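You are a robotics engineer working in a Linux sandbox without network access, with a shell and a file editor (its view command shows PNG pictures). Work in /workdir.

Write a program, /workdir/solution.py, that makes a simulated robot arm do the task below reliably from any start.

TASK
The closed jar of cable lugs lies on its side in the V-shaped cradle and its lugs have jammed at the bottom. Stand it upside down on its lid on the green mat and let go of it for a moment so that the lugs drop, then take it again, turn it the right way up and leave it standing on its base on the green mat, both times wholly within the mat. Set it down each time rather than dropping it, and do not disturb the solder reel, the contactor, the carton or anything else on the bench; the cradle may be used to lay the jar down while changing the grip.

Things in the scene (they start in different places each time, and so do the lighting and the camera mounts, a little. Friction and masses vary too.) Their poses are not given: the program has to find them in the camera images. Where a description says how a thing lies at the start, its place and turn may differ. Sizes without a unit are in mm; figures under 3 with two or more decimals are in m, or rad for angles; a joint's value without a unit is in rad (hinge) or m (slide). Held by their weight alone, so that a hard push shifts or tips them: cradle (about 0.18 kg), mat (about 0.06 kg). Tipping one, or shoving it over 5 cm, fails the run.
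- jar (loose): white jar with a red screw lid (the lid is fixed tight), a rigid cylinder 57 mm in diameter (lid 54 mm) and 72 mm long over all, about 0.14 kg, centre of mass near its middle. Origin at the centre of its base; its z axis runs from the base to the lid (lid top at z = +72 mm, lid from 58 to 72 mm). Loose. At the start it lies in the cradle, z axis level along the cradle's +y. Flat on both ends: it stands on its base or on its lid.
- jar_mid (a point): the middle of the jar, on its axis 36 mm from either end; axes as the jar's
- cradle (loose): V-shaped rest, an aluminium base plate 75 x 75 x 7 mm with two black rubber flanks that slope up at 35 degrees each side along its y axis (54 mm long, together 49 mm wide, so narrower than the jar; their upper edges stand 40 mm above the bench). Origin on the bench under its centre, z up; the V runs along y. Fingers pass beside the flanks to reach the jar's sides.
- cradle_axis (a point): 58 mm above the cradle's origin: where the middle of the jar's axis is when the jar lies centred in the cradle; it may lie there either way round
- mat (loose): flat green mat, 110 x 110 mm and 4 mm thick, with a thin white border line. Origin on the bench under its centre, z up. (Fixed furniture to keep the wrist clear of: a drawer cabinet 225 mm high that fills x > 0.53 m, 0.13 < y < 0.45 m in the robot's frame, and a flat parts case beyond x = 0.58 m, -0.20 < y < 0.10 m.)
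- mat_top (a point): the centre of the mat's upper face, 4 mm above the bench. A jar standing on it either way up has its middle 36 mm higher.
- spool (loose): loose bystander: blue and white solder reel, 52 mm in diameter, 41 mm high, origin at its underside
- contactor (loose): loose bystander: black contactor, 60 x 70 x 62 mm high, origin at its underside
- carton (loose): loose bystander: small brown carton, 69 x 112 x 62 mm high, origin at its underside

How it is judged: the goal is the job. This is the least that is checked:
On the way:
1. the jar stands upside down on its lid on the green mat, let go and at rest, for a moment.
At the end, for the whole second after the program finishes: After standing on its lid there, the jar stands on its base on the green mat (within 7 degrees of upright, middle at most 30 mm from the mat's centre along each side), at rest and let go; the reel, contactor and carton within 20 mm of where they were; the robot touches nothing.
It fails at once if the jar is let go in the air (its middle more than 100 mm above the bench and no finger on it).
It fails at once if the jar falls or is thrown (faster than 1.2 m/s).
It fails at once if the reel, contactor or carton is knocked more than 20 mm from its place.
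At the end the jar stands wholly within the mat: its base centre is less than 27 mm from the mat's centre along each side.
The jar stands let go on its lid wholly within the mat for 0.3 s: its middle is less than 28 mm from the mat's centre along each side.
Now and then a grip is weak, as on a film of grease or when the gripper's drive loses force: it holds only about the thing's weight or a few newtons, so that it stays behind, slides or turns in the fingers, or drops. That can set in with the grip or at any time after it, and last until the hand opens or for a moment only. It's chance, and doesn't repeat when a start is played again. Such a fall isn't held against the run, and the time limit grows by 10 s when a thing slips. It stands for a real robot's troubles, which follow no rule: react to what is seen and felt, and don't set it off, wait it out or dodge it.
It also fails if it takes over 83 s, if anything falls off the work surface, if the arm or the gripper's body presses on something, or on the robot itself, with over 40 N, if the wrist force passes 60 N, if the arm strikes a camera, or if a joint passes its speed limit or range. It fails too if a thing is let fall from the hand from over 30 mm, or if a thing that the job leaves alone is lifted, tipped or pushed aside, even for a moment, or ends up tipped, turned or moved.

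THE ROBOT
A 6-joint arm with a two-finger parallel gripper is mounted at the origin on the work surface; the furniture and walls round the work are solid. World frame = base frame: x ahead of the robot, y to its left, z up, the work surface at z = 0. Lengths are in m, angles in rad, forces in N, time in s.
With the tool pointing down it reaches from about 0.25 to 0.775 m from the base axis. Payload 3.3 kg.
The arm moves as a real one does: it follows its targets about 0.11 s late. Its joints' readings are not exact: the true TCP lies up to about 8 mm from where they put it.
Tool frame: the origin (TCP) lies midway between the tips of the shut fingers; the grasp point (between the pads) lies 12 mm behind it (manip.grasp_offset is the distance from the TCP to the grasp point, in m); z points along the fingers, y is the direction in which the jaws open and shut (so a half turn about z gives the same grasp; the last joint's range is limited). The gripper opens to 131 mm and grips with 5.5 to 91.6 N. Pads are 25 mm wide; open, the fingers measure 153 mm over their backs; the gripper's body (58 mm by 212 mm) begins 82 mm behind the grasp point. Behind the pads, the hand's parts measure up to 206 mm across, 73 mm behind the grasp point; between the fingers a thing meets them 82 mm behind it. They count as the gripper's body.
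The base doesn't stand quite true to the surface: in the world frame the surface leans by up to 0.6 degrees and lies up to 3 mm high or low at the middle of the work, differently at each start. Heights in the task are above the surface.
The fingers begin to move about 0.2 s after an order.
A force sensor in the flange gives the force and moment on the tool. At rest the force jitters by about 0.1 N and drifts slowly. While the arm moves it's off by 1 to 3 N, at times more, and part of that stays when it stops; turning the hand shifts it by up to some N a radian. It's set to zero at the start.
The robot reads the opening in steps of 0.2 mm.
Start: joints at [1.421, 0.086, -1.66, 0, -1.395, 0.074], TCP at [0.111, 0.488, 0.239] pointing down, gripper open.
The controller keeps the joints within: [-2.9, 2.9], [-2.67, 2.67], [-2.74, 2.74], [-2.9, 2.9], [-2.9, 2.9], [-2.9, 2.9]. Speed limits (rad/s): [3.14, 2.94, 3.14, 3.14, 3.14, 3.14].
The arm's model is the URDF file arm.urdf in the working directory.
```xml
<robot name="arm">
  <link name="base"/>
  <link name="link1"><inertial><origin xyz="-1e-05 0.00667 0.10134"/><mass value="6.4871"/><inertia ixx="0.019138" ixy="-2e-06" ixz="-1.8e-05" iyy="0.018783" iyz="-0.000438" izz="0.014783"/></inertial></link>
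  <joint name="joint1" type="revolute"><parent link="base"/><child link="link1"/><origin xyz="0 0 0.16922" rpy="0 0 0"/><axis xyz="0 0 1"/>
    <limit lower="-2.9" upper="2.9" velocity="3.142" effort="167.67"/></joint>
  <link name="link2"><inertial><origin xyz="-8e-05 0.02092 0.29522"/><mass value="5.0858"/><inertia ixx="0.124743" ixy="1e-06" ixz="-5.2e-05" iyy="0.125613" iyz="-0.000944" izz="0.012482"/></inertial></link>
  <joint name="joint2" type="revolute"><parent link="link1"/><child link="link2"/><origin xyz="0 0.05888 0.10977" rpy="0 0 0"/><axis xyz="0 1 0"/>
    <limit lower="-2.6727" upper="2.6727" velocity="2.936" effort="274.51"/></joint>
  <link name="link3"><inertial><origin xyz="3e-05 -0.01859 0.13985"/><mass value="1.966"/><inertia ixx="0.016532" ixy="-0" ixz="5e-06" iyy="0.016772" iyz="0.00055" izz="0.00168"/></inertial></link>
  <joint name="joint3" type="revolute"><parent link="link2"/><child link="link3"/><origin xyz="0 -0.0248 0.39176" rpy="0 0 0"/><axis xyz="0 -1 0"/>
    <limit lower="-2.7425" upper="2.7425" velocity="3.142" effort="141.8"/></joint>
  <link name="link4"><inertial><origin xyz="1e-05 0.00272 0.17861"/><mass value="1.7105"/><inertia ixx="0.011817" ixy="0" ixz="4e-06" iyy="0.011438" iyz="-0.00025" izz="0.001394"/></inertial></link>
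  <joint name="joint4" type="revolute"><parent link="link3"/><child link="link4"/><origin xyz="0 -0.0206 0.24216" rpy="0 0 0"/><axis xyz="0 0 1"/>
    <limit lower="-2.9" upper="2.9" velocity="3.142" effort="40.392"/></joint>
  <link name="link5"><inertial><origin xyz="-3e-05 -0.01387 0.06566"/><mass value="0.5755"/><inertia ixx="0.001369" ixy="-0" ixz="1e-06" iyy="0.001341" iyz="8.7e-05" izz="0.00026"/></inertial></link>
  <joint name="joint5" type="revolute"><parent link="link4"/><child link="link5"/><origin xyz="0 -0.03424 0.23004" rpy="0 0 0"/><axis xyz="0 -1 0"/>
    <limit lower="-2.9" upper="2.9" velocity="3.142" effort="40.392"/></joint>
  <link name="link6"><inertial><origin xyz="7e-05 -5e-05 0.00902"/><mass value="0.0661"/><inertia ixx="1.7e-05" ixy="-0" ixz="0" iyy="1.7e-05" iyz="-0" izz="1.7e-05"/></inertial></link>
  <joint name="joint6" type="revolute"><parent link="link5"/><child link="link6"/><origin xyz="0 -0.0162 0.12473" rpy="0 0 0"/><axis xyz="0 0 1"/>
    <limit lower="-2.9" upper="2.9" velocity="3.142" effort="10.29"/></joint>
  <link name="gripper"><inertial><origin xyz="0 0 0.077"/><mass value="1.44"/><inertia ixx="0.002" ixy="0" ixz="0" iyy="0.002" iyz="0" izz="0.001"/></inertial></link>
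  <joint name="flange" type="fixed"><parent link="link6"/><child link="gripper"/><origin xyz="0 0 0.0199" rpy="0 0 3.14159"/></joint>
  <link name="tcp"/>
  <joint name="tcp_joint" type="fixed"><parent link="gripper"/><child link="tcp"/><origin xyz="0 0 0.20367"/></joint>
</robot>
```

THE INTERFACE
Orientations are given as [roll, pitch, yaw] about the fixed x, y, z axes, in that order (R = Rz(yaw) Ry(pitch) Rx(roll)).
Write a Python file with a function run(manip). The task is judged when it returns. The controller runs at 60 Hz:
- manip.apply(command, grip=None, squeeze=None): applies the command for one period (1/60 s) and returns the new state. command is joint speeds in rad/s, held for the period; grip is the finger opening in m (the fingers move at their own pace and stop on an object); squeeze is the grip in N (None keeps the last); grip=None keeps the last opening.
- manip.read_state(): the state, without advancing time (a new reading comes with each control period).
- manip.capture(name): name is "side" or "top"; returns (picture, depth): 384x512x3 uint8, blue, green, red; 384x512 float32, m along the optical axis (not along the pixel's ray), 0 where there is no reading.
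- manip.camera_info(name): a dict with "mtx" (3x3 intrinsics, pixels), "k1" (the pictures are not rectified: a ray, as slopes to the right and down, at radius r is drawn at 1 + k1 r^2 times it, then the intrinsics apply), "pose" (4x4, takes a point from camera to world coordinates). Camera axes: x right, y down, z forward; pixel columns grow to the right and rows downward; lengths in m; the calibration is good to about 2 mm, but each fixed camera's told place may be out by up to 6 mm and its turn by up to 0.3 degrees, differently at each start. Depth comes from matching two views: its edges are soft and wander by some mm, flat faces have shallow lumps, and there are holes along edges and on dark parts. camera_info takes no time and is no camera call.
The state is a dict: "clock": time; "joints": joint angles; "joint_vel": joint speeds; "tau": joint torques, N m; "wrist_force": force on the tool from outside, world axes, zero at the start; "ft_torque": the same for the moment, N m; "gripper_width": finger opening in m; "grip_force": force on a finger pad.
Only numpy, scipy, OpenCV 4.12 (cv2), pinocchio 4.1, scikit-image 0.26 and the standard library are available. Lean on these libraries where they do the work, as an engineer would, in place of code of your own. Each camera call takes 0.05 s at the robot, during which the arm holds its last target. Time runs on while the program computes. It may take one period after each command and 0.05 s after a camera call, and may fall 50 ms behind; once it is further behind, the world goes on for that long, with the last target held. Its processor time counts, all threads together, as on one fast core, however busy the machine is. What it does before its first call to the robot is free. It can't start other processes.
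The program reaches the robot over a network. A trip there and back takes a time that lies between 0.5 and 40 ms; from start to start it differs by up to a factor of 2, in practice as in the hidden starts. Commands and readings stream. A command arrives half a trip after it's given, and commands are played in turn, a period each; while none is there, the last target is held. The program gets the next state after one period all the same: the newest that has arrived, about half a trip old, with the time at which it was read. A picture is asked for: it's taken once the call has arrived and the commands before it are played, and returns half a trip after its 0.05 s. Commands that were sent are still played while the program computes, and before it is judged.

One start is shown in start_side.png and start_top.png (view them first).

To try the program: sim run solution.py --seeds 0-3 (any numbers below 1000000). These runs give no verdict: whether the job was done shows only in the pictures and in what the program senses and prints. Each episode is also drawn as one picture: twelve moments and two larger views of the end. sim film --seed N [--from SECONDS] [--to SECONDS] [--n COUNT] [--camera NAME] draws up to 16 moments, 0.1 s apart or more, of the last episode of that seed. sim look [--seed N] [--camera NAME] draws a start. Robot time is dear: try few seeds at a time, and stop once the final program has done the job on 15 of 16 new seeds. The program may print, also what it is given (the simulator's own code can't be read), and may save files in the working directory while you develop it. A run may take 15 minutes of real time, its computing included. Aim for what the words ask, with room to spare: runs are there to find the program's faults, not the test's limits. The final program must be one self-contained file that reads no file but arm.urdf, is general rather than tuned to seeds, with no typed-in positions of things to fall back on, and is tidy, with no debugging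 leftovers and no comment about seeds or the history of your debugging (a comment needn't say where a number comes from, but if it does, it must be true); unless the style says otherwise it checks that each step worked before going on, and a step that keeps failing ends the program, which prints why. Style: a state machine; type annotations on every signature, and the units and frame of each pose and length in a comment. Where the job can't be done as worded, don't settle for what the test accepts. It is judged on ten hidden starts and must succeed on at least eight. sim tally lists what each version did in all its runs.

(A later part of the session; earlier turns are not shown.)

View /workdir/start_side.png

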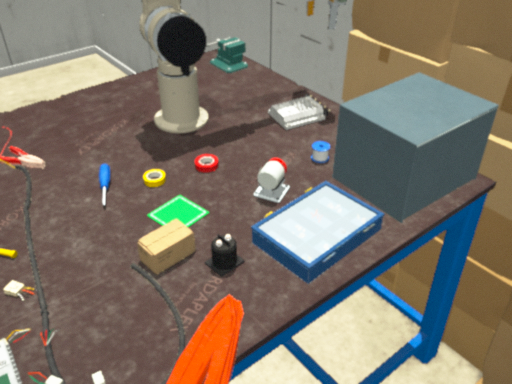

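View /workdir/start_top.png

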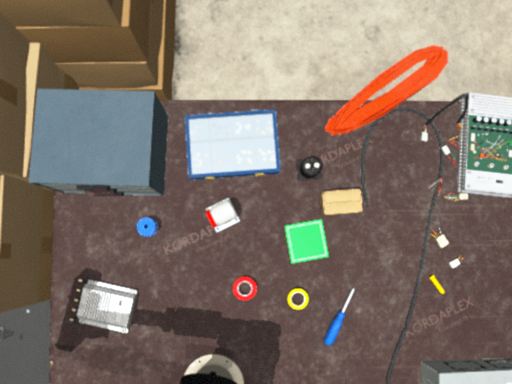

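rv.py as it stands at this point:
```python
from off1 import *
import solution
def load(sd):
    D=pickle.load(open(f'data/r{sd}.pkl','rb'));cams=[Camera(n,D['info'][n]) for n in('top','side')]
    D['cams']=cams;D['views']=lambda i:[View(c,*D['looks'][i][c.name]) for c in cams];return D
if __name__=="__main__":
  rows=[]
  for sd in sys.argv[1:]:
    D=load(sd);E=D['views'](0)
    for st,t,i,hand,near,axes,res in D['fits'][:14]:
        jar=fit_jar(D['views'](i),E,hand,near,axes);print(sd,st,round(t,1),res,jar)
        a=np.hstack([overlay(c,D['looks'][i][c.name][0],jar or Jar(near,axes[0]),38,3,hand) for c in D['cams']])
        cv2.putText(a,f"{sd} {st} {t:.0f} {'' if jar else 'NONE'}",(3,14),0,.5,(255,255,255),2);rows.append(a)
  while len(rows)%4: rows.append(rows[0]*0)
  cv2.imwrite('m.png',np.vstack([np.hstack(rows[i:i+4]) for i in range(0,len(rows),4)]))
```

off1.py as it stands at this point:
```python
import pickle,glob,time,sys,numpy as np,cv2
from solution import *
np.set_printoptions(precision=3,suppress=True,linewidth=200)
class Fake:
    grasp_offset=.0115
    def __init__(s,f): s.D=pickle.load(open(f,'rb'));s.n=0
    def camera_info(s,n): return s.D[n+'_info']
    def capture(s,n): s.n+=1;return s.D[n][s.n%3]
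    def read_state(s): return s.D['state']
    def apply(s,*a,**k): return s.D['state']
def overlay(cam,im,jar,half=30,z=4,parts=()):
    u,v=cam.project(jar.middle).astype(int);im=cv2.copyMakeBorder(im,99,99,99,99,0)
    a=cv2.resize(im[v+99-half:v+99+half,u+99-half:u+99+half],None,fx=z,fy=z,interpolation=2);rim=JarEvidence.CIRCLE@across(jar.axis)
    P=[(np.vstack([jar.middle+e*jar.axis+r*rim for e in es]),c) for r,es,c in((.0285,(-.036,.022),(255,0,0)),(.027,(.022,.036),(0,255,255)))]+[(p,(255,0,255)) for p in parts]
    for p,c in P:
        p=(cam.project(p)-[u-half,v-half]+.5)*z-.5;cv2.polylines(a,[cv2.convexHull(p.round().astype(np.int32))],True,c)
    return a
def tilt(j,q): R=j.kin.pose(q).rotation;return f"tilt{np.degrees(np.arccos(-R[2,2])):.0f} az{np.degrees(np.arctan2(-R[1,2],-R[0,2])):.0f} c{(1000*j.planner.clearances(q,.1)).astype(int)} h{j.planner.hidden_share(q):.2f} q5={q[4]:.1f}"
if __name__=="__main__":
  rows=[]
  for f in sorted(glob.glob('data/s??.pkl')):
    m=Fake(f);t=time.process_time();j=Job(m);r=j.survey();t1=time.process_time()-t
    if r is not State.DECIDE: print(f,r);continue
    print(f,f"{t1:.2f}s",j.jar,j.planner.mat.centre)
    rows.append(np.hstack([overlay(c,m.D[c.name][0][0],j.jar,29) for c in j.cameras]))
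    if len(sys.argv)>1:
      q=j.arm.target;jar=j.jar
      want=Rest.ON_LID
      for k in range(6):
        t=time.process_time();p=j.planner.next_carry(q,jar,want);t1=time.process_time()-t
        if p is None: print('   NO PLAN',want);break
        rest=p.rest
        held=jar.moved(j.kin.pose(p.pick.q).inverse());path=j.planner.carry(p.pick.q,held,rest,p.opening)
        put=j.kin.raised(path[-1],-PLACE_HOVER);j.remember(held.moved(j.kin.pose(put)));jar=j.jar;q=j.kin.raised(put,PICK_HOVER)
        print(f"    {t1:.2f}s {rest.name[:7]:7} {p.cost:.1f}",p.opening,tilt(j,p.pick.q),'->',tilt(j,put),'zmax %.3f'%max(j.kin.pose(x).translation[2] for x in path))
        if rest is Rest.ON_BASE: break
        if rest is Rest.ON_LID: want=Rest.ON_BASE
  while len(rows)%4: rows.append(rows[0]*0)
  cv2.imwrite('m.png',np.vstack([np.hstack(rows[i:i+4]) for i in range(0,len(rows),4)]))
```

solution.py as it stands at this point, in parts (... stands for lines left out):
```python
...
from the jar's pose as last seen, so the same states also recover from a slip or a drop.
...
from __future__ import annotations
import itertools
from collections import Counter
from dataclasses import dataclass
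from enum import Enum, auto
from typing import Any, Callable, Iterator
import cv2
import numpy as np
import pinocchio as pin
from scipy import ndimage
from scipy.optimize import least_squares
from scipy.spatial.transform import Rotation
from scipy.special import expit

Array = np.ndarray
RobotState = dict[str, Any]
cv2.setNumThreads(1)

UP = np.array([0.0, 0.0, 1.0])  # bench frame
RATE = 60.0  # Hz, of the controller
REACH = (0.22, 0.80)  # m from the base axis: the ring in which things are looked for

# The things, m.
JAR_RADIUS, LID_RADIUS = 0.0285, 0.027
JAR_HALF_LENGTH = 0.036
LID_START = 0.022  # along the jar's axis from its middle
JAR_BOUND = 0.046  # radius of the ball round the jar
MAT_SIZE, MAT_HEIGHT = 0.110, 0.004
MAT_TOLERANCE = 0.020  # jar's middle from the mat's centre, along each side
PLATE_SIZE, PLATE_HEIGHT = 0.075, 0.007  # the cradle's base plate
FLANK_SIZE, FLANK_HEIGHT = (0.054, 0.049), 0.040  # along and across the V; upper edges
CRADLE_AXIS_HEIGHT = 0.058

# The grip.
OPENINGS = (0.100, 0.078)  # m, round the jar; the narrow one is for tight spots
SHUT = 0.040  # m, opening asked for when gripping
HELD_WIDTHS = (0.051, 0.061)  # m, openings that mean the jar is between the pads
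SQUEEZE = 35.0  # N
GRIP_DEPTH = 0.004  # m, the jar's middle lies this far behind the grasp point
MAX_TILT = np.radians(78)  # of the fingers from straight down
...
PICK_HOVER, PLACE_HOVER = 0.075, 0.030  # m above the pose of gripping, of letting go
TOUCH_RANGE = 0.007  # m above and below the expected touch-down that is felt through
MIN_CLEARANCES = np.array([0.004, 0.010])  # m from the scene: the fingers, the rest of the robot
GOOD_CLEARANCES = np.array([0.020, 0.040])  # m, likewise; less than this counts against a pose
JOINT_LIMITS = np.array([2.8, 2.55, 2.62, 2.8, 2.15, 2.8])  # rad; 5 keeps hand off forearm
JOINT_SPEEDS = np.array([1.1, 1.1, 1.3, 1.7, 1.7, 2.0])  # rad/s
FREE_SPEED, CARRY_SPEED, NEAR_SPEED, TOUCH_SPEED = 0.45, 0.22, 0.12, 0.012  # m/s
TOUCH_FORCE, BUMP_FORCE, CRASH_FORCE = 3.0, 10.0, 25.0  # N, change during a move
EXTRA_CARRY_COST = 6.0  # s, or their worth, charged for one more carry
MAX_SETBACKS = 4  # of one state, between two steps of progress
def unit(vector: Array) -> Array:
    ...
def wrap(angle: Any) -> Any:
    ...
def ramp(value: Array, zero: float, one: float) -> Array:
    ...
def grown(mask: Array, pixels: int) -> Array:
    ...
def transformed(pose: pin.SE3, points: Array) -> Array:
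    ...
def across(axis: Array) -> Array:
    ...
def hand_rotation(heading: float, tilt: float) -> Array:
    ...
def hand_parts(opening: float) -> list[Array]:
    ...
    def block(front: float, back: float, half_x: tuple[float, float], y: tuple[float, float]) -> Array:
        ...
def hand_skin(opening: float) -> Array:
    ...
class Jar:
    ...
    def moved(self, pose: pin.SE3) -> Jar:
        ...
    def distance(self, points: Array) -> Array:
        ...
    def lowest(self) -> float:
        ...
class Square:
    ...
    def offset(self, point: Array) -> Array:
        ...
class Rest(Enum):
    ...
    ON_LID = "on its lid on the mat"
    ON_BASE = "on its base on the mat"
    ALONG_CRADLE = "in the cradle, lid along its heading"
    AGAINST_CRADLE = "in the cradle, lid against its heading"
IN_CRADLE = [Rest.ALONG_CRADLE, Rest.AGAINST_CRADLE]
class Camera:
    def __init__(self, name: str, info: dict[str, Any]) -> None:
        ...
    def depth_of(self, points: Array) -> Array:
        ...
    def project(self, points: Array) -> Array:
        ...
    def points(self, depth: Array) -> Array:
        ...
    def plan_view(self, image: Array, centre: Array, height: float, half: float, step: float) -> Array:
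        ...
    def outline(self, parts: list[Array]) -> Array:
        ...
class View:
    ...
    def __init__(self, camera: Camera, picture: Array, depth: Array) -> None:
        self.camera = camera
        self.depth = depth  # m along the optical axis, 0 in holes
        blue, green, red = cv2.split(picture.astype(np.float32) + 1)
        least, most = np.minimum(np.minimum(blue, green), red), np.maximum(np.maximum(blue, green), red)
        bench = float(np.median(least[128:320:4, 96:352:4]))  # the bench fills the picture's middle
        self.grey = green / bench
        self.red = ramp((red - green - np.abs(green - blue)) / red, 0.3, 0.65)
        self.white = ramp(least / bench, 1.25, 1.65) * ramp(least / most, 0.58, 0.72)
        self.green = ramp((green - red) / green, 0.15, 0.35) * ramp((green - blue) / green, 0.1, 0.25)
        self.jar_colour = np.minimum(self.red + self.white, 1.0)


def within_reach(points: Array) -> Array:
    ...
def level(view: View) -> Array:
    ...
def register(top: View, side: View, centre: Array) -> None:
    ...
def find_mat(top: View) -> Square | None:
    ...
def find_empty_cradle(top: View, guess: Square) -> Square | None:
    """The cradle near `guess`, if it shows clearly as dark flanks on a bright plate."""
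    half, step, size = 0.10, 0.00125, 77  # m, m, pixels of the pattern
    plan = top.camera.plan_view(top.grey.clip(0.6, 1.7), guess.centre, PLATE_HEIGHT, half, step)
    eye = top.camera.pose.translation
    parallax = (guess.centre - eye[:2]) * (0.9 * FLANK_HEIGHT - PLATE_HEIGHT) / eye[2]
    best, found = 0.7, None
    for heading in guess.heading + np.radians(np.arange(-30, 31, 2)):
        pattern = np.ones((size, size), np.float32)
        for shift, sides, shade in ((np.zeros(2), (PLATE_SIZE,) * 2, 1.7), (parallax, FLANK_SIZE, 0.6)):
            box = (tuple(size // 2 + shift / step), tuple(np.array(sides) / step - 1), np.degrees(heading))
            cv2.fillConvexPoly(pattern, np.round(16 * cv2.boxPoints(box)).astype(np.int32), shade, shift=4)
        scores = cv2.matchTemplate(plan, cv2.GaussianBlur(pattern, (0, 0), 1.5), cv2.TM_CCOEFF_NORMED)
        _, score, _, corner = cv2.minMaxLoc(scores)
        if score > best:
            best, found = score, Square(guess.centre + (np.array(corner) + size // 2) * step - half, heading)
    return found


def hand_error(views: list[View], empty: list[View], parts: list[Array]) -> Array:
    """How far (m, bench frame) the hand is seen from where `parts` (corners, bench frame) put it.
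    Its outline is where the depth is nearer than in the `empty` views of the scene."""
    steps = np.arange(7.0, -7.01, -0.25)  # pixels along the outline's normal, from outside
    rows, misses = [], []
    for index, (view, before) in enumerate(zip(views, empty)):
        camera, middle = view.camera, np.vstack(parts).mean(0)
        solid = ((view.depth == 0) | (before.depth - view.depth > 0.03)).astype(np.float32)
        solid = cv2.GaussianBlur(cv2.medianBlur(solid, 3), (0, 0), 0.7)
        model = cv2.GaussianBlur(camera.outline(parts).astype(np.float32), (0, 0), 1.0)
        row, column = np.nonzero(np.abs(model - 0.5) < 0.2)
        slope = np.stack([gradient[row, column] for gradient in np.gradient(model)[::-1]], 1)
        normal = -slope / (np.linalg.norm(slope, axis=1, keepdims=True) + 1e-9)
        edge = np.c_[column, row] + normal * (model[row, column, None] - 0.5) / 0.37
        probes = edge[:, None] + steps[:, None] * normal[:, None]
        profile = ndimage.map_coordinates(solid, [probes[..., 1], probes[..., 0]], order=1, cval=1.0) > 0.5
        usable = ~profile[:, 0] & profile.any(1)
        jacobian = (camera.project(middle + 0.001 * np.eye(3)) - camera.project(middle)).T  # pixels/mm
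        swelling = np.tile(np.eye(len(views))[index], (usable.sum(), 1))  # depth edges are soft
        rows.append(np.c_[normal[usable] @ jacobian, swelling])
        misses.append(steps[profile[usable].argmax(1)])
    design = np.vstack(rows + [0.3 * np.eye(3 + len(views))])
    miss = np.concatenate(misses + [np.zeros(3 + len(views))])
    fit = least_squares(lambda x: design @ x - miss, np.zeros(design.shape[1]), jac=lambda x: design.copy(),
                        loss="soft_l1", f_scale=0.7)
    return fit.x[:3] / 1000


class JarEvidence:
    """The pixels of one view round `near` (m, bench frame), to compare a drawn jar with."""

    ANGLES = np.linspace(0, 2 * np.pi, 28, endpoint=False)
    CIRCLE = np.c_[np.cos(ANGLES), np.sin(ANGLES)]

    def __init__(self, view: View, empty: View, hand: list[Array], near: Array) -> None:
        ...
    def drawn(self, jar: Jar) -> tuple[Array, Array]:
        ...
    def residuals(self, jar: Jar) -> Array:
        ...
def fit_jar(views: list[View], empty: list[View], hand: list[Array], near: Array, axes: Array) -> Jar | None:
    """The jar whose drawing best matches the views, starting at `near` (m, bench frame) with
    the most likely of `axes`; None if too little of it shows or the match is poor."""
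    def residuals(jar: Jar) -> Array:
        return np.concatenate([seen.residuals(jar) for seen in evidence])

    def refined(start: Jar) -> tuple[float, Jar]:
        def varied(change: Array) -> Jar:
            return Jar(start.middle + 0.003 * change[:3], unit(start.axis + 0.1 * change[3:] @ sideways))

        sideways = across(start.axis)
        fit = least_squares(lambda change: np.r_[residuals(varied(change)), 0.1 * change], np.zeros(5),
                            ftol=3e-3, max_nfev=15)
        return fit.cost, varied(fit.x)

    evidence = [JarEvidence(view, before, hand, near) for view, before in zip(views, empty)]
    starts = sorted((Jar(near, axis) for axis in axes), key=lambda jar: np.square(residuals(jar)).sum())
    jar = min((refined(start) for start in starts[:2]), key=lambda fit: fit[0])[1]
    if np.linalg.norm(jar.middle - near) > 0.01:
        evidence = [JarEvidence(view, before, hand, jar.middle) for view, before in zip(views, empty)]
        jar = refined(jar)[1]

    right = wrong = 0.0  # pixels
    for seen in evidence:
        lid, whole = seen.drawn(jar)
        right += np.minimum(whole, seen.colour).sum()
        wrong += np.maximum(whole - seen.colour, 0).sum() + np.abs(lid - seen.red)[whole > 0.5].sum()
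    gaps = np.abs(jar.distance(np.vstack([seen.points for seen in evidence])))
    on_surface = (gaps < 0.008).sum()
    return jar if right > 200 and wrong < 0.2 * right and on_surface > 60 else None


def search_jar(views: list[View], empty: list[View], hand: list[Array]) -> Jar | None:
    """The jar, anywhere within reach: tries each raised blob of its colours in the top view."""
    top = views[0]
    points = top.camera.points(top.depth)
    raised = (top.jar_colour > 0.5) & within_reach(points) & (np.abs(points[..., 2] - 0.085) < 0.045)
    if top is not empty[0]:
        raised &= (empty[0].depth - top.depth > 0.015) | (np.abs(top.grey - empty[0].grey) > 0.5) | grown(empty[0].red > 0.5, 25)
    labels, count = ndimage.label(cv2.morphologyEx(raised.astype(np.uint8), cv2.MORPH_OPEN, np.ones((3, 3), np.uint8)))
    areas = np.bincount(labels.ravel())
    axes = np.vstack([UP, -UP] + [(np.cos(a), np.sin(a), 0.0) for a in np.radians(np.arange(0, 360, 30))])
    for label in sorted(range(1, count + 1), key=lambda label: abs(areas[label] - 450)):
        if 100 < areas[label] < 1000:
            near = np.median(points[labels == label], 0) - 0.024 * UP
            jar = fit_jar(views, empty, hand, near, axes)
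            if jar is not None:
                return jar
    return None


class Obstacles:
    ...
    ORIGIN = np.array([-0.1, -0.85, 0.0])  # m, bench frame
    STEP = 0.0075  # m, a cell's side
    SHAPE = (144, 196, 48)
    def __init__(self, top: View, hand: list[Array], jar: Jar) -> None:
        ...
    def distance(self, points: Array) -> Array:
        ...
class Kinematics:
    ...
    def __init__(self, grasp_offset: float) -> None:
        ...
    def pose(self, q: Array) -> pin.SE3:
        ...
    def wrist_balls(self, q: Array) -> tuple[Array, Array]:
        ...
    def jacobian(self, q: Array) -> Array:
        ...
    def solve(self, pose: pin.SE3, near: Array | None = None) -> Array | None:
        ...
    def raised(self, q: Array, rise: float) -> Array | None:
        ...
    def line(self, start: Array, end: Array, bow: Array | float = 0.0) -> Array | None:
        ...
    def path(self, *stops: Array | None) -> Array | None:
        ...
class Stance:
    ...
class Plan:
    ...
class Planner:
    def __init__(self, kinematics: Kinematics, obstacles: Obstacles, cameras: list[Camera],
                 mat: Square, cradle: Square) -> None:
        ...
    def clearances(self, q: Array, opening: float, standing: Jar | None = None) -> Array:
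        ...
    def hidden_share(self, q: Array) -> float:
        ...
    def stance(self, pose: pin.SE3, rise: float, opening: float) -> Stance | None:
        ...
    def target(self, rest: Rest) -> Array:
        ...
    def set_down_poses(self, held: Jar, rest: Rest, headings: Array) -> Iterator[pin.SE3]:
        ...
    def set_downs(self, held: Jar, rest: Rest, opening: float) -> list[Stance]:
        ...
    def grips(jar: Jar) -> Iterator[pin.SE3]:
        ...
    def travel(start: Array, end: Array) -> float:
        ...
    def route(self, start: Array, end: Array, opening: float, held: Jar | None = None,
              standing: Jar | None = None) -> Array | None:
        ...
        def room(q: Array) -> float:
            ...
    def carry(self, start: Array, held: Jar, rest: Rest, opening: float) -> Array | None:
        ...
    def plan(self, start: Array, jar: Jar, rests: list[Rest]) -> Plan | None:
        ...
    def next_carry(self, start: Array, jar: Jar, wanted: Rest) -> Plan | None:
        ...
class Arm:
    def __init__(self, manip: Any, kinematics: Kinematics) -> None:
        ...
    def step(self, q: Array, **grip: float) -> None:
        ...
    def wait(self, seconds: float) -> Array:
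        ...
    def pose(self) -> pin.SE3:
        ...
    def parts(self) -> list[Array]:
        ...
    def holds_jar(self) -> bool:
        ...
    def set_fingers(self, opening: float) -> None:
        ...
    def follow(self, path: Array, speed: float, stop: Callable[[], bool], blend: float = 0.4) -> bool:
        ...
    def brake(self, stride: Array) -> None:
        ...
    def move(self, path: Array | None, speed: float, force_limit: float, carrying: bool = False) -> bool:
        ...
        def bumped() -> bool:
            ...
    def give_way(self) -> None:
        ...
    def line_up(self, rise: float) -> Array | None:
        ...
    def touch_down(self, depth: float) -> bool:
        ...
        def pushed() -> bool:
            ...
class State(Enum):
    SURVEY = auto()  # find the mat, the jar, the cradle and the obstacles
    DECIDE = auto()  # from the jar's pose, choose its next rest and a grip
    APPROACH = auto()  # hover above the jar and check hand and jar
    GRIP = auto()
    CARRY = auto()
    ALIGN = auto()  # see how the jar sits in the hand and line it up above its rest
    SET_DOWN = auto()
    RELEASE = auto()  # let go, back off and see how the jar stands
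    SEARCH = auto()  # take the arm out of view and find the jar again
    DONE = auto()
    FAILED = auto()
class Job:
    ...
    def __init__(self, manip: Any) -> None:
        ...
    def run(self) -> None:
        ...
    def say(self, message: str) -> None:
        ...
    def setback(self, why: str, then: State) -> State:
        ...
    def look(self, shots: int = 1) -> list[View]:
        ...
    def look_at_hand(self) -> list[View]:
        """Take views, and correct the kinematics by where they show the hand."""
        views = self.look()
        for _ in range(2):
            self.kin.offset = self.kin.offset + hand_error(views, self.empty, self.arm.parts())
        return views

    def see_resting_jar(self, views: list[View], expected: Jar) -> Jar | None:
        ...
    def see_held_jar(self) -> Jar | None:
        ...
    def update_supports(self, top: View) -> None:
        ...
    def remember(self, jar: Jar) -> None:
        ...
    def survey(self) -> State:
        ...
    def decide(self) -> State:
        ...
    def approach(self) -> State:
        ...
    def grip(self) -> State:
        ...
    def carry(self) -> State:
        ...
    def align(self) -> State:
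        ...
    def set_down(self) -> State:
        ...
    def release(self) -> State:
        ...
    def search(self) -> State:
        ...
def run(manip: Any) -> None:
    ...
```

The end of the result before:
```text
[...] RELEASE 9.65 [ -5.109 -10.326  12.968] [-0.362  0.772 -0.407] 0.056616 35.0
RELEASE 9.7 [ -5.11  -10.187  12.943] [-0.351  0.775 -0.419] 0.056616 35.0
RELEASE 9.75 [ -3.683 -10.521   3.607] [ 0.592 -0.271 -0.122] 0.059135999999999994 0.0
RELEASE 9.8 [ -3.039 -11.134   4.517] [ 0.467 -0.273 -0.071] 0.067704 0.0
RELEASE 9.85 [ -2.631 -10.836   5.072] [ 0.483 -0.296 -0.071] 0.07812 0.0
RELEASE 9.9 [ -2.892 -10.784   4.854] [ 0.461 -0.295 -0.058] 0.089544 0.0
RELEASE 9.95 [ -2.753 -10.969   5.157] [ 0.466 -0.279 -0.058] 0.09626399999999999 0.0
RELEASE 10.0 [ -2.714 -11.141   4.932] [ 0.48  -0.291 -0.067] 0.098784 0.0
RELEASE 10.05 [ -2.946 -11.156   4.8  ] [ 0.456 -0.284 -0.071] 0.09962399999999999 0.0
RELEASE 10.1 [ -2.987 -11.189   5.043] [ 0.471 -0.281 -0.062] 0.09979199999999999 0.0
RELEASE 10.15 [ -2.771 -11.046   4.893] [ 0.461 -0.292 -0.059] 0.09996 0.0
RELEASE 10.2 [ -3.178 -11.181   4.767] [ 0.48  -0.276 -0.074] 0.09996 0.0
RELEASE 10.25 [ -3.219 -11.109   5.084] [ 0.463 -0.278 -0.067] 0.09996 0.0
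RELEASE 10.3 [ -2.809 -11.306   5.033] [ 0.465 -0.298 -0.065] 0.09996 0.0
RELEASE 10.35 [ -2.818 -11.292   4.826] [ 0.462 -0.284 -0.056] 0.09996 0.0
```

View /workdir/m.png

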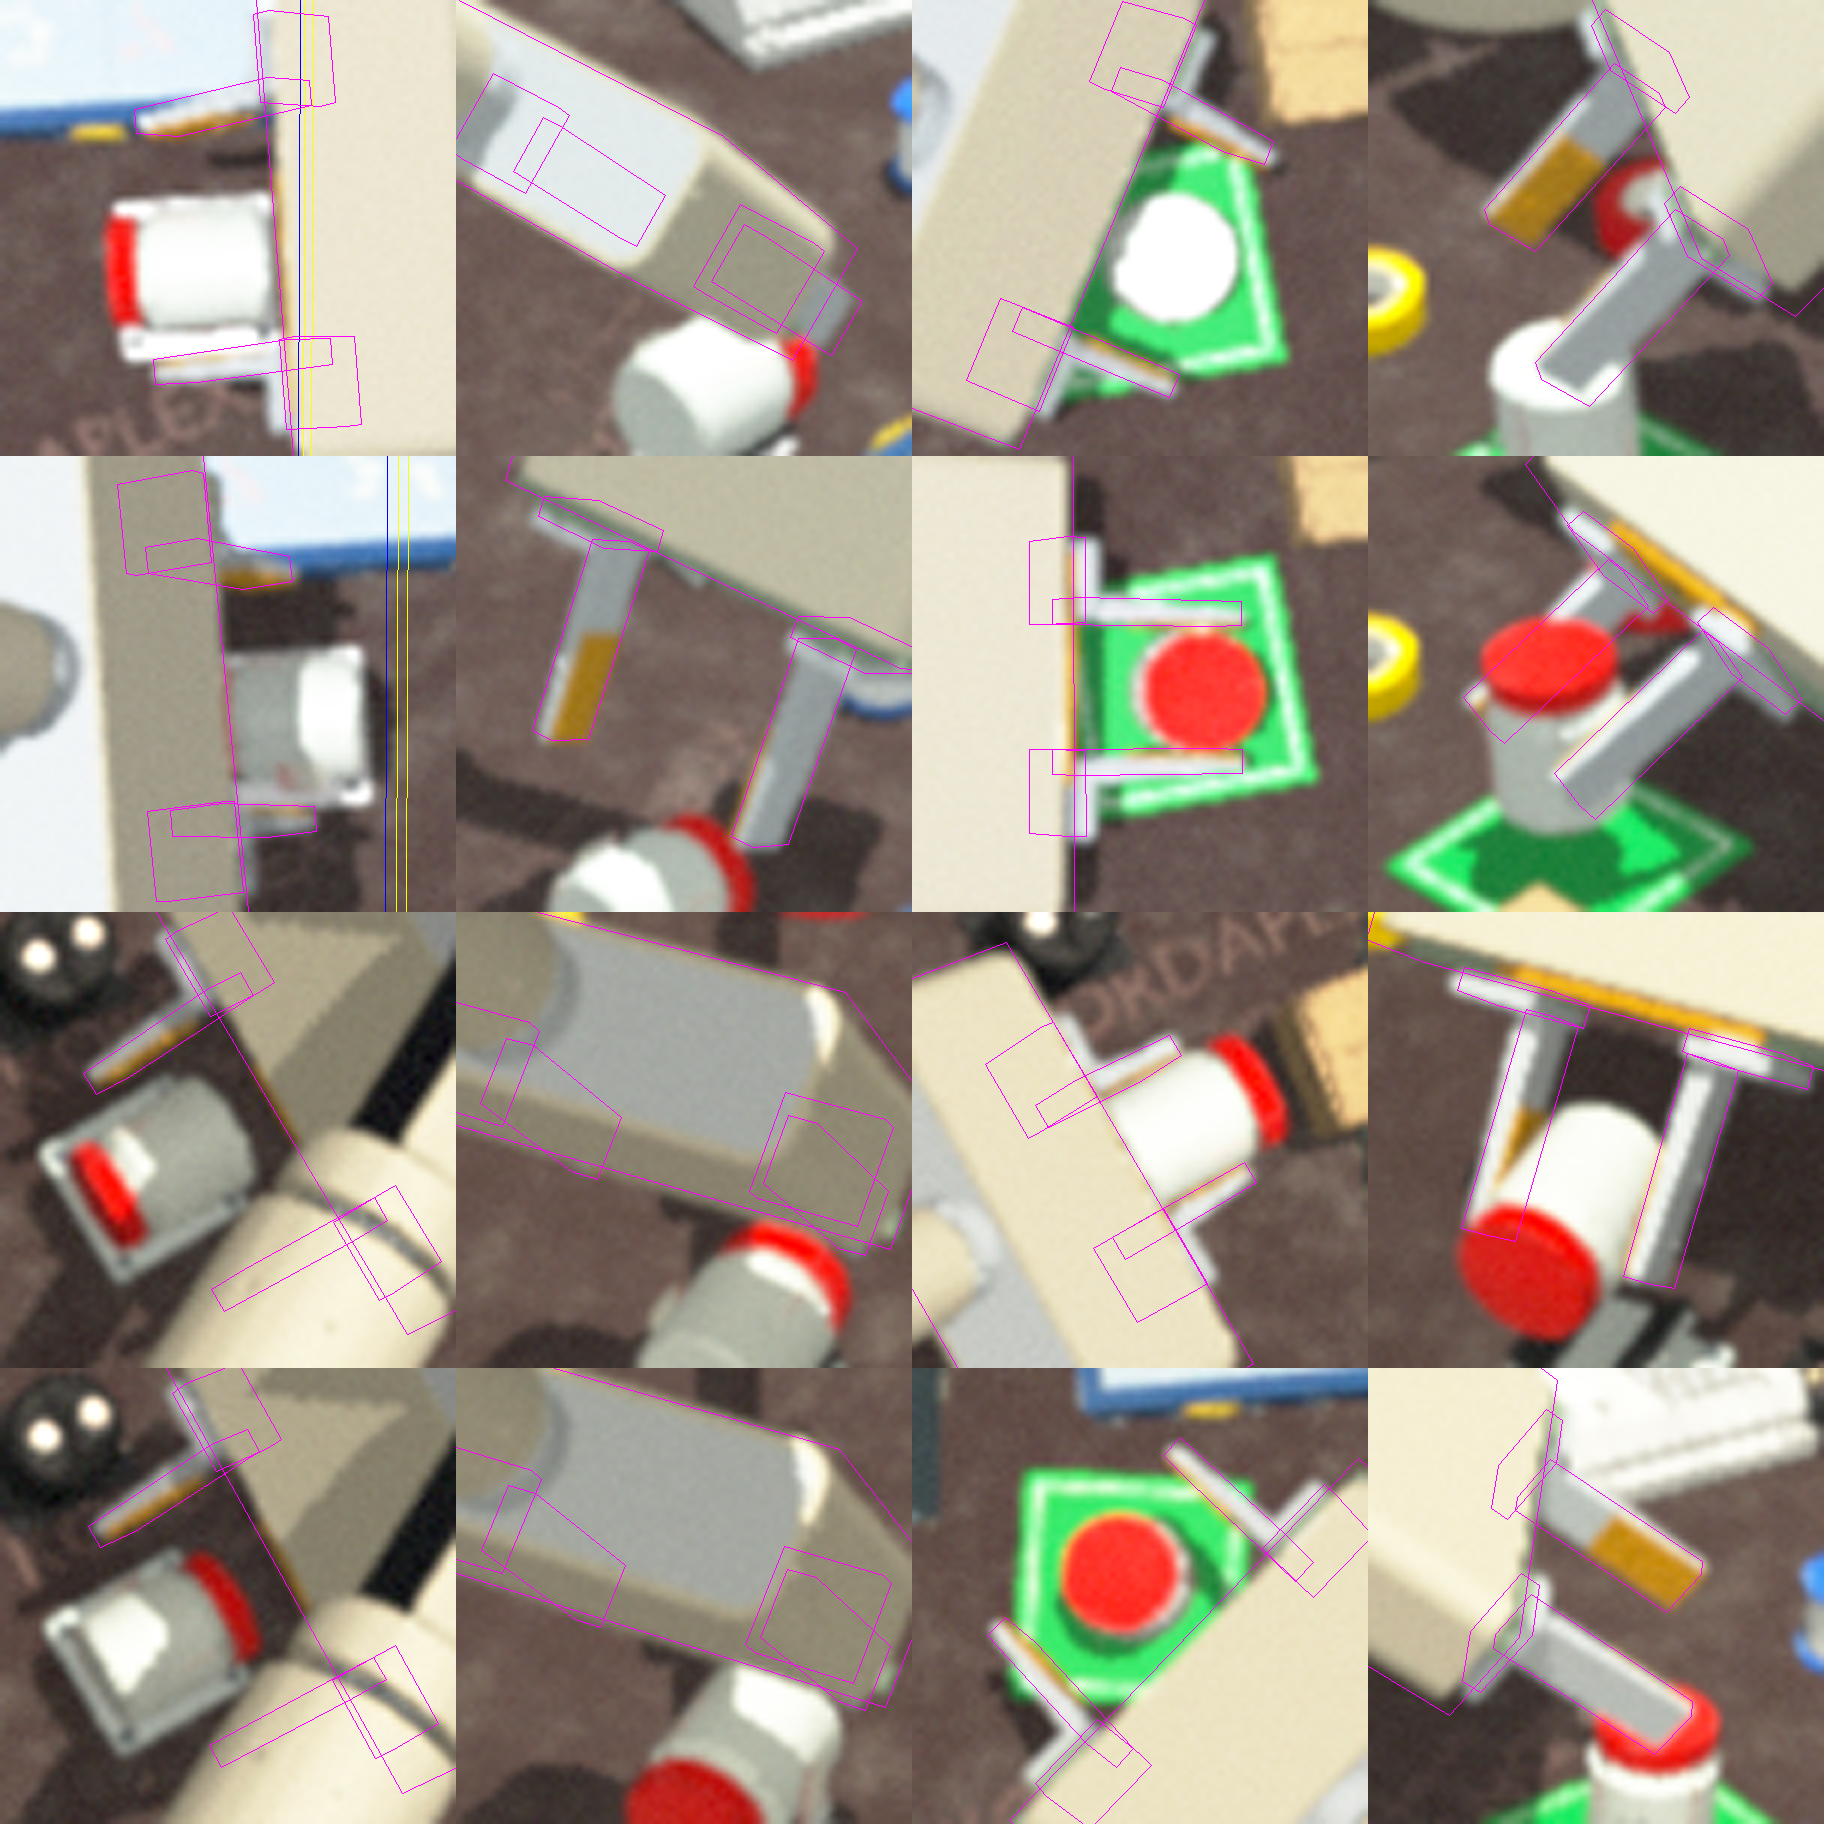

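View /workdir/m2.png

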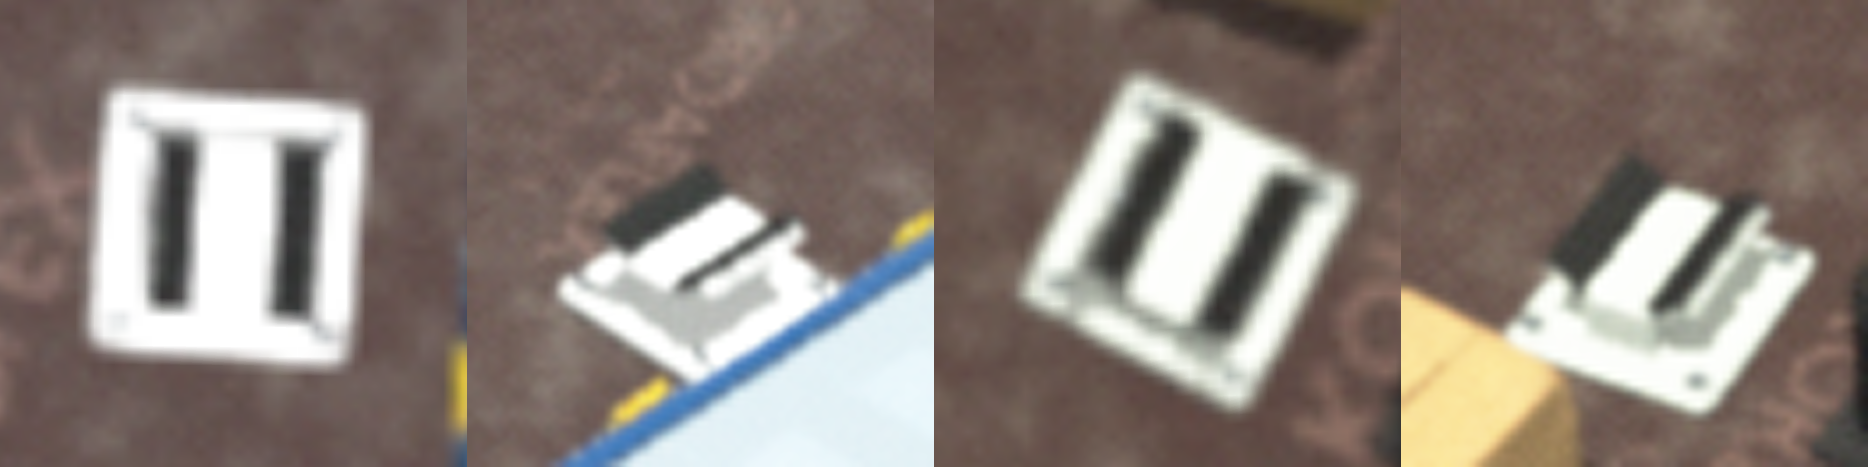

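```bash
cd /workdir; python3 - <<'E'
exec(open('ed.py').read())
rep('''        self.grey = green / bench
''','''        self.colours = cv2.merge([blue, green, red]) / bench
        self.grey = green / bench
''')
rep("FLANK_SIZE, FLANK_HEIGHT = (0.054, 0.049), 0.040  # along and across the V; upper edges","""FLANK_SIZE, FLANK_HEIGHT = (0.054, 0.013), 0.040  # each, along and across the V; upper edges
FLANK_OFFSET = 0.018  # of each flank's middle from the V's""")
between("        for shift, sides, shade in","            box = ",'''        flank = FLANK_OFFSET * np.array([-np.sin(heading), np.cos(heading)])
        for shift, sides, shade in ((np.zeros(2), (PLATE_SIZE + 0.003,) * 2, 1.7),
                                    (parallax + flank, FLANK_SIZE, 0.6), (parallax - flank, FLANK_SIZE, 0.6)):
''')
between("def hand_error(","class JarEvidence",'''def depth_edges(view: View, empty: View, probes: Array) -> tuple[Array, Array]:
    """For each row of `probes` (image, running in across an outline): the index at which the
    depth first comes nearer than in the `empty` scene, and whether there is such an edge."""
    solid = ((view.depth == 0) | (empty.depth - view.depth > 0.03)).astype(np.float32)
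    solid = cv2.GaussianBlur(cv2.medianBlur(solid, 3), (0, 0), 0.7)
    profiles = cv2.remap(solid, probes, None, cv2.INTER_LINEAR, borderValue=1.0) > 0.5
    return profiles.argmax(1), ~profiles[:, 0] & profiles.any(1)


def colour_edges(view: View, empty: View, probes: Array) -> tuple[Array, Array]:
    """Like `depth_edges`, for the sharpest change of colour that the `empty` scene lacks."""
    now, before = (np.linalg.norm(np.gradient(cv2.remap(seen.colours, probes, None, cv2.INTER_CUBIC), axis=1), axis=2)
                   for seen in (view, empty))
    index = now.argmax(1)
    sharpness = now.max(1)
    return index, (index > 0) & (index < probes.shape[1] - 1) & (sharpness > np.maximum(0.06, before.max(1)))


def hand_error(views: list[View], empty: list[View], parts: list[Array], span: float,
               find_edges: Callable[[View, View, Array], tuple[Array, Array]]) -> Array:
    """How far (m, bench frame) the hand is seen from where `parts` (corners, bench frame) put it,
    from the edges found within `span` pixels of its drawn outline."""
    steps = np.arange(span, -span - 0.01, -0.25)  # pixels outwards from the outline
    rows, misses = [], []
    for index, (view, before) in enumerate(zip(views, empty)):
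        camera, middle = view.camera, np.vstack(parts).mean(0)
        drawn = cv2.GaussianBlur(camera.outline(parts).astype(np.float32), (0, 0), 1.0)
        row, column = np.nonzero(np.abs(drawn - 0.5) < 0.2)
        if not len(row):
            continue
        slope = np.stack([gradient[row, column] for gradient in np.gradient(drawn)[::-1]], 1)
        steepness = np.maximum(np.linalg.norm(slope, axis=1, keepdims=True), 0.1)
        normal = -slope / steepness
        edge = np.c_[column, row] + normal * (drawn[row, column, None] - 0.5) / steepness
        found, usable = find_edges(view, before, (edge[:, None] + steps[:, None] * normal[:, None]).astype(np.float32))
        jacobian = (camera.project(middle + 0.001 * np.eye(3)) - camera.project(middle)).T  # pixels/mm
        swelling = np.tile(np.eye(len(views))[index], (usable.sum(), 1))  # blur widens the outline all round
        rows.append(np.c_[normal[usable] @ jacobian, swelling])
        misses.append(steps[found[usable]])
    design = np.vstack(rows + [0.3 * np.eye(3 + len(views))])
    miss = np.concatenate(misses + [np.zeros(3 + len(views))])
    fit = least_squares(lambda x: design @ x - miss, np.zeros(design.shape[1]), jac=lambda x: design.copy(),
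                        loss="soft_l1", f_scale=0.5)
    return fit.x[:3] / 1000


''')
rep('''        for _ in range(2):
            self.kin.offset = self.kin.offset + hand_error(views, self.empty, self.arm.parts())''','''        for span, find_edges in ((7.0, depth_edges), (2.5, colour_edges), (1.75, colour_edges)):
            self.kin.offset = self.kin.offset + hand_error(views, self.empty, self.arm.parts(), span, find_edges)''')
rep("    return jar if right > 200","    if DEBUG: print('   q',round(right),round(wrong/max(right,1),2),on_surface)\n    return jar if right > 200")
rep("cv2.setNumThreads(1)","cv2.setNumThreads(1)\nDEBUG = False")
save()
E
cat > t4.py <<'E'
from rv import *
for sd in sys.argv[1:]:
  D=load(sd);E=D['views'](0);j0=D['fits'][0][-1];cr=Square(j0[0][:2],np.arctan2(j0[1][1],j0[1][0]));print(cr)
  for st,t,i,hand,near,axes,res in D['fits'][:12]:
    V=D['views'](i)
    if st in('RELEASE','SEARCH'): print('  cradle',st,find_empty_cradle(V[0],cr))
    if st not in('ALIGN','APPROACH') : continue
    y=unit(hand[3].mean(0)-hand[1].mean(0));c=(hand[3].mean(0)+hand[1].mean(0))/2;o=[]
    for sub in(slice(None),slice(1,None)):
      off=np.zeros(3)
      for span,f in((2.5,colour_edges),(1.75,colour_edges)): off+=hand_error(V,E,[p+off for p in hand][sub],span,f)
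      o.append(off)
    print(sd,st,'%.1f'%((res[0]-c)@y*1000),[('%.1f'%((res[0]-c-x)@y*1000),x*1000) for x in o])
  solution.DEBUG=True
  for st,t,i,hand,near,axes,res in D['fits'][:13]: print(st,end='');fit_jar(D['views'](i),E,hand,near,axes)
  solution.DEBUG=False
E
python3 t4.py 0 1
```

```text
Square(centre=array([ 0.521, -0.035]), heading=np.float64(1.653229115280411))
0 APPROACH 4.9 [('4.1', array([-0.655, -2.366,  3.827])), ('4.6', array([-0.419,  1.495, -3.296]))]
0 ALIGN 4.5 [('3.1', array([-1.174,  0.645, -0.007])), ('3.0', array([-2.86 , -3.205, -2.102]))]
  cradle RELEASE None
0 APPROACH 0.4 [('-1.0', array([-1.439,  1.52 ,  0.807])), ('-0.5', array([-0.954,  0.317,  2.493]))]
0 ALIGN -0.4 [('-1.1', array([-0.634, -0.113,  0.198])), ('-0.5', array([-0.736,  8.066, -7.017]))]
  cradle RELEASE None
0 APPROACH 4.1 [('4.5', array([ 0.359, -0.503, -1.074])), ('6.0', array([ 2.244, -3.506, -0.612]))]
0 ALIGN -2.2 [('-1.2', array([-1.08 ,  1.001, -1.021])), ('-1.4', array([-0.84 , -2.432, -0.23 ]))]
  cradle RELEASE Square(centre=array([ 0.519, -0.036]), heading=np.float64(1.653229115280411))
  cradle SEARCH Square(centre=array([ 0.519, -0.038]), heading=np.float64(1.653229115280411))
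  cradle SEARCH Square(centre=array([ 0.519, -0.038]), heading=np.float64(1.653229115280411))
SURVEY   q 997 0.08 772
APPROACH   q 849 0.07 703
ALIGN   q 483 0.1 290
RELEASE   q 764 0.16 498
APPROACH   q 882 0.14 619
ALIGN   q 457 0.11 320
RELEASE   q 906 0.07 768
APPROACH   q 853 0.08 704
ALIGN   q 751 0.15 459
RELEASE   q 888 0.21 543
SEARCH   q 983 0.21 597
SEARCH   q 979 0.21 600
SEARCH   q 121 0.04 95
Square(centre=array([ 0.563, -0.321]), heading=np.float64(2.075139465630018))
1 APPROACH -10.2 [('-9.3', array([ 1.39 , -0.542,  0.729])), ('-7.8', array([0.908, 3.449, 0.842]))]
1 ALIGN -1.2 [('-0.8', array([-0.282,  0.32 , -0.362])), ('-0.6', array([ 2.294,  3.14 , -0.932]))]
  cradle RELEASE Square(centre=array([ 0.566, -0.32 ]), heading=np.float64(2.075139465630018))
1 APPROACH 2.2 [('3.1', array([-1.637, -0.32 ,  1.3  ])), ('2.5', array([0.679, 1.156, 0.285]))]
1 ALIGN 0.4 [('0.6', array([-0.635,  0.617,  0.467])), ('-3.0', array([ 5.945, -3.937,  5.276]))]
  cradle RELEASE None
1 APPROACH -3.0 [('-1.8', array([ 1.779, -0.695,  1.693])), ('-0.1', array([ 2.765,  1.094, -5.347]))]
1 ALIGN -3.6 [('-2.3', array([-1.008,  0.763, -0.408])), ('-1.7', array([ 1.411,  4.034, -3.188]))]
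  cradle RELEASE Square(centre=array([ 0.569, -0.319]), heading=np.float64(2.075139465630018))
  cradle SEARCH Square(centre=array([ 0.569, -0.319]), heading=np.float64(2.075139465630018))
  cradle SEARCH Square(centre=array([ 0.569, -0.319]), heading=np.float64(2.075139465630018))
SURVEY   q 1166 0.07 901
APPROACH   q 1141 0.1 845
ALIGN   q 449 0.14 284
RELEASE   q 728 0.14 442
APPROACH   q 616 0.14 377
ALIGN   q 1056 0.08 765
RELEASE   q 1110 0.1 759
APPROACH   q 1230 0.11 862
ALIGN   q 640 0.17 329
RELEASE   q 696 0.29 370
SEARCH   q 903 0.25 509
SEARCH   q 901 0.25 501
SEARCH   q 896 0.25 502
```

```bash
cd /workdir; python3 - <<'E'
exec(open('ed.py').read())
rep("""        wrong += np.maximum(whole - seen.colour, 0).sum() + np.abs(lid - seen.red)[whole > 0.5].sum()
""","""        wrong += ((whole > 0.95) & ((seen.colour < 0.25) | (np.abs(lid - seen.red) > 0.85))).sum()
""")
rep("wrong < 0.2 * right and on_surface > 60","wrong < 0.12 * right and on_surface > 80")
between("    if top is not empty[0]:","    labels, count","""    new = (top.red > 0.5) | (empty[0].depth - top.depth > 0.025)
""")
rep("        if 100 < areas[label] < 1000:","        if 100 < areas[label] < 1000 and new[labels == label].sum() > 15:")
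rep("tries each raised blob of its colours in the top view.","tries each raised blob of its colours in the top view\n    that has some red in it or was not there in the `empty` scene.")
save()
E
cat > t5.py <<'E'
from rv import *
solution.DEBUG=True
for sd in(0,1):
  D=load(sd);E=D['views'](0)
  for st,t,i,hand,near,axes,res in D['fits'][:11]:
    print(st,end='');j=fit_jar(D['views'](i),E,hand,near,axes)
    if j: print('        flipped',end='');k=fit_jar(D['views'](i),E,hand,j.middle,np.array([-j.axis]));print('        ',k and k.axis@j.axis)
E
python3 t5.py | paste - - - 
cat > t6.py <<'E'
from rv import *
cases=[]
for f in sorted(glob.glob('data/s??.pkl'))[:10]:
    j=Job(Fake(f));j.survey();cases.append((j.empty,j.empty,[],j.jar))
for sd in(0,1):
  D=load(sd);E=D['views'](0)
  for st,t,i,hand,near,axes,res in D['fits'][:11]:
    j=fit_jar(D['views'](i),E,hand,near,axes);cases.append((D['views'](i),E,hand,j))
def ev():
    e=[];z=[]
    for V,E,h,j in cases:
        k=fit_jar(V,E,h,j.middle,np.array([j.axis]));a=k.axis
        e.append(np.degrees(np.arcsin(a[2]) if abs(a[2])<.7 else np.arccos(abs(a[2]))));z.append(k.middle[2])
    return np.round(e,0),np.sqrt(np.mean(np.square(e))),np.mean(z[:10])
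for ls,lr,jr in[(.022,.027,.0285),(.024,.027,.0285),(.020,.027,.0285),(.022,.026,.0285),(.022,.026,.0295),(.022,.0255,.029),(.023,.025,.029)]:
    solution.LID_START,solution.LID_RADIUS,solution.JAR_RADIUS=ls,lr,jr;print(ls,lr,jr,*ev())
E
python3 t6.py
```

```text
SURVEY   q 997 0.01 772	        flipped   q 990 0.25 753	         None
APPROACH   q 849 0.01 703	        flipped   q 827 0.11 571	         -0.8258280971529108
ALIGN   q 483 0.01 290	        flipped   q 480 0.68 290	         None
RELEASE   q 764 0.03 498	        flipped   q 753 0.45 481	         None
APPROACH   q 882 0.02 619	        flipped   q 845 0.37 542	         None
ALIGN   q 457 0.0 320	        flipped   q 451 0.26 321	         None
RELEASE   q 906 0.01 768	        flipped   q 884 0.13 650	         None
APPROACH   q 853 0.02 704	        flipped   q 848 0.23 697	         None
ALIGN   q 751 0.02 459	        flipped   q 751 0.71 460	         None
RELEASE   q 888 0.04 543	        flipped   q 882 0.52 542	         None
SEARCH   q 983 0.04 597	        flipped   q 981 0.56 597	         None
SURVEY   q 1166 0.01 901	        flipped   q 1160 0.23 817	         None
APPROACH   q 1141 0.01 845	        flipped   q 1132 0.26 743	         None
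ALIGN   q 449 0.01 284	        flipped   q 417 0.48 229	         None
RELEASE   q 728 0.02 442	        flipped   q 728 0.43 413	         None
APPROACH   q 616 0.02 377	        flipped   q 613 0.44 346	         None
ALIGN   q 1056 0.01 765	        flipped   q 1046 0.41 768	         None
RELEASE   q 1110 0.01 759	        flipped   q 1103 0.38 756	         None
APPROACH   q 1230 0.02 862	        flipped   q 1225 0.38 859	         None
ALIGN   q 640 0.03 329	        flipped   q 639 0.74 329	         None
RELEASE   q 696 0.06 370	        flipped   q 707 0.46 381	         None
SEARCH   q 903 0.06 509	        flipped   q 903 0.55 509	         None
0.022 0.027 0.0285 [-2. -5. -3. -0. -0. -6. -3. -1. -2. -5. -3. -2.  6.  3.  3. -2. -3. -2.  5.  3.  3. -5. -6.  3.  4.  6. -3. -4. -4.  5.  3.  3.] 3.7004345121624076 0.05694943532797179
0.024 0.027 0.0285 [-1. -3. -2.  1.  0. -4. -2.  0. -1. -4. -2. -0.  6.  1.  4. -0. -2. -2.  3.  2.  2. -4. -5.  2.  4.  6. -1. -2. -2.  4.  3.  2.] 2.9790562450044105 0.056951233646150824
0.02 0.027 0.0285 [-3. -6. -4. -2. -1. -8. -4. -2. -3. -6. -4. -3.  7.  2.  3. -3. -4. -2.  6.  4.  4. -7. -6.  3.  5.  7. -5. -6. -5.  6.  4.  3.] 4.570202699042968 0.05697921728195068
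0.022 0.026 0.0285 [-2. -4. -4. -0.  0. -6. -3. -0. -1. -4. -3. -2.  5.  2.  3. -0. -3. -2.  3.  2.  2. -5. -5.  2.  4.  6. -2. -2. -2.  4.  3.  3.] 3.2245086338092896 0.05701214762392719
0.022 0.026 0.0295 [-2. -3. -3.  0.  1. -5. -3.  0. -0. -3. -3. -1.  4.  2.  2.  1. -3. -2.  3.  2.  2. -4. -6.  3.  4.  5. -1. -1. -2.  4.  4.  3.] 2.9786704235187145 0.05617935898079953
0.022 0.0255 0.029 [-2. -3. -3. -0.  1. -5. -3. -0. -0. -3. -3. -2.  3.  1.  2.  1. -3. -2.  2.  1.  2. -5. -6.  2.  3.  6. -1. -1. -1.  4.  4.  3.] 2.922259775648329 0.05663405855944118
0.023 0.025 0.029 [-2. -2. -2.  1.  1. -4. -3. -0.  1. -2. -3. -1.  2.  1.  2.  2. -2. -2.  1.  1.  1. -3. -4.  3.  3.  5.  1.  0.  0.  3.  4.  2.] 2.318266418171151 0.05668396094312379
```

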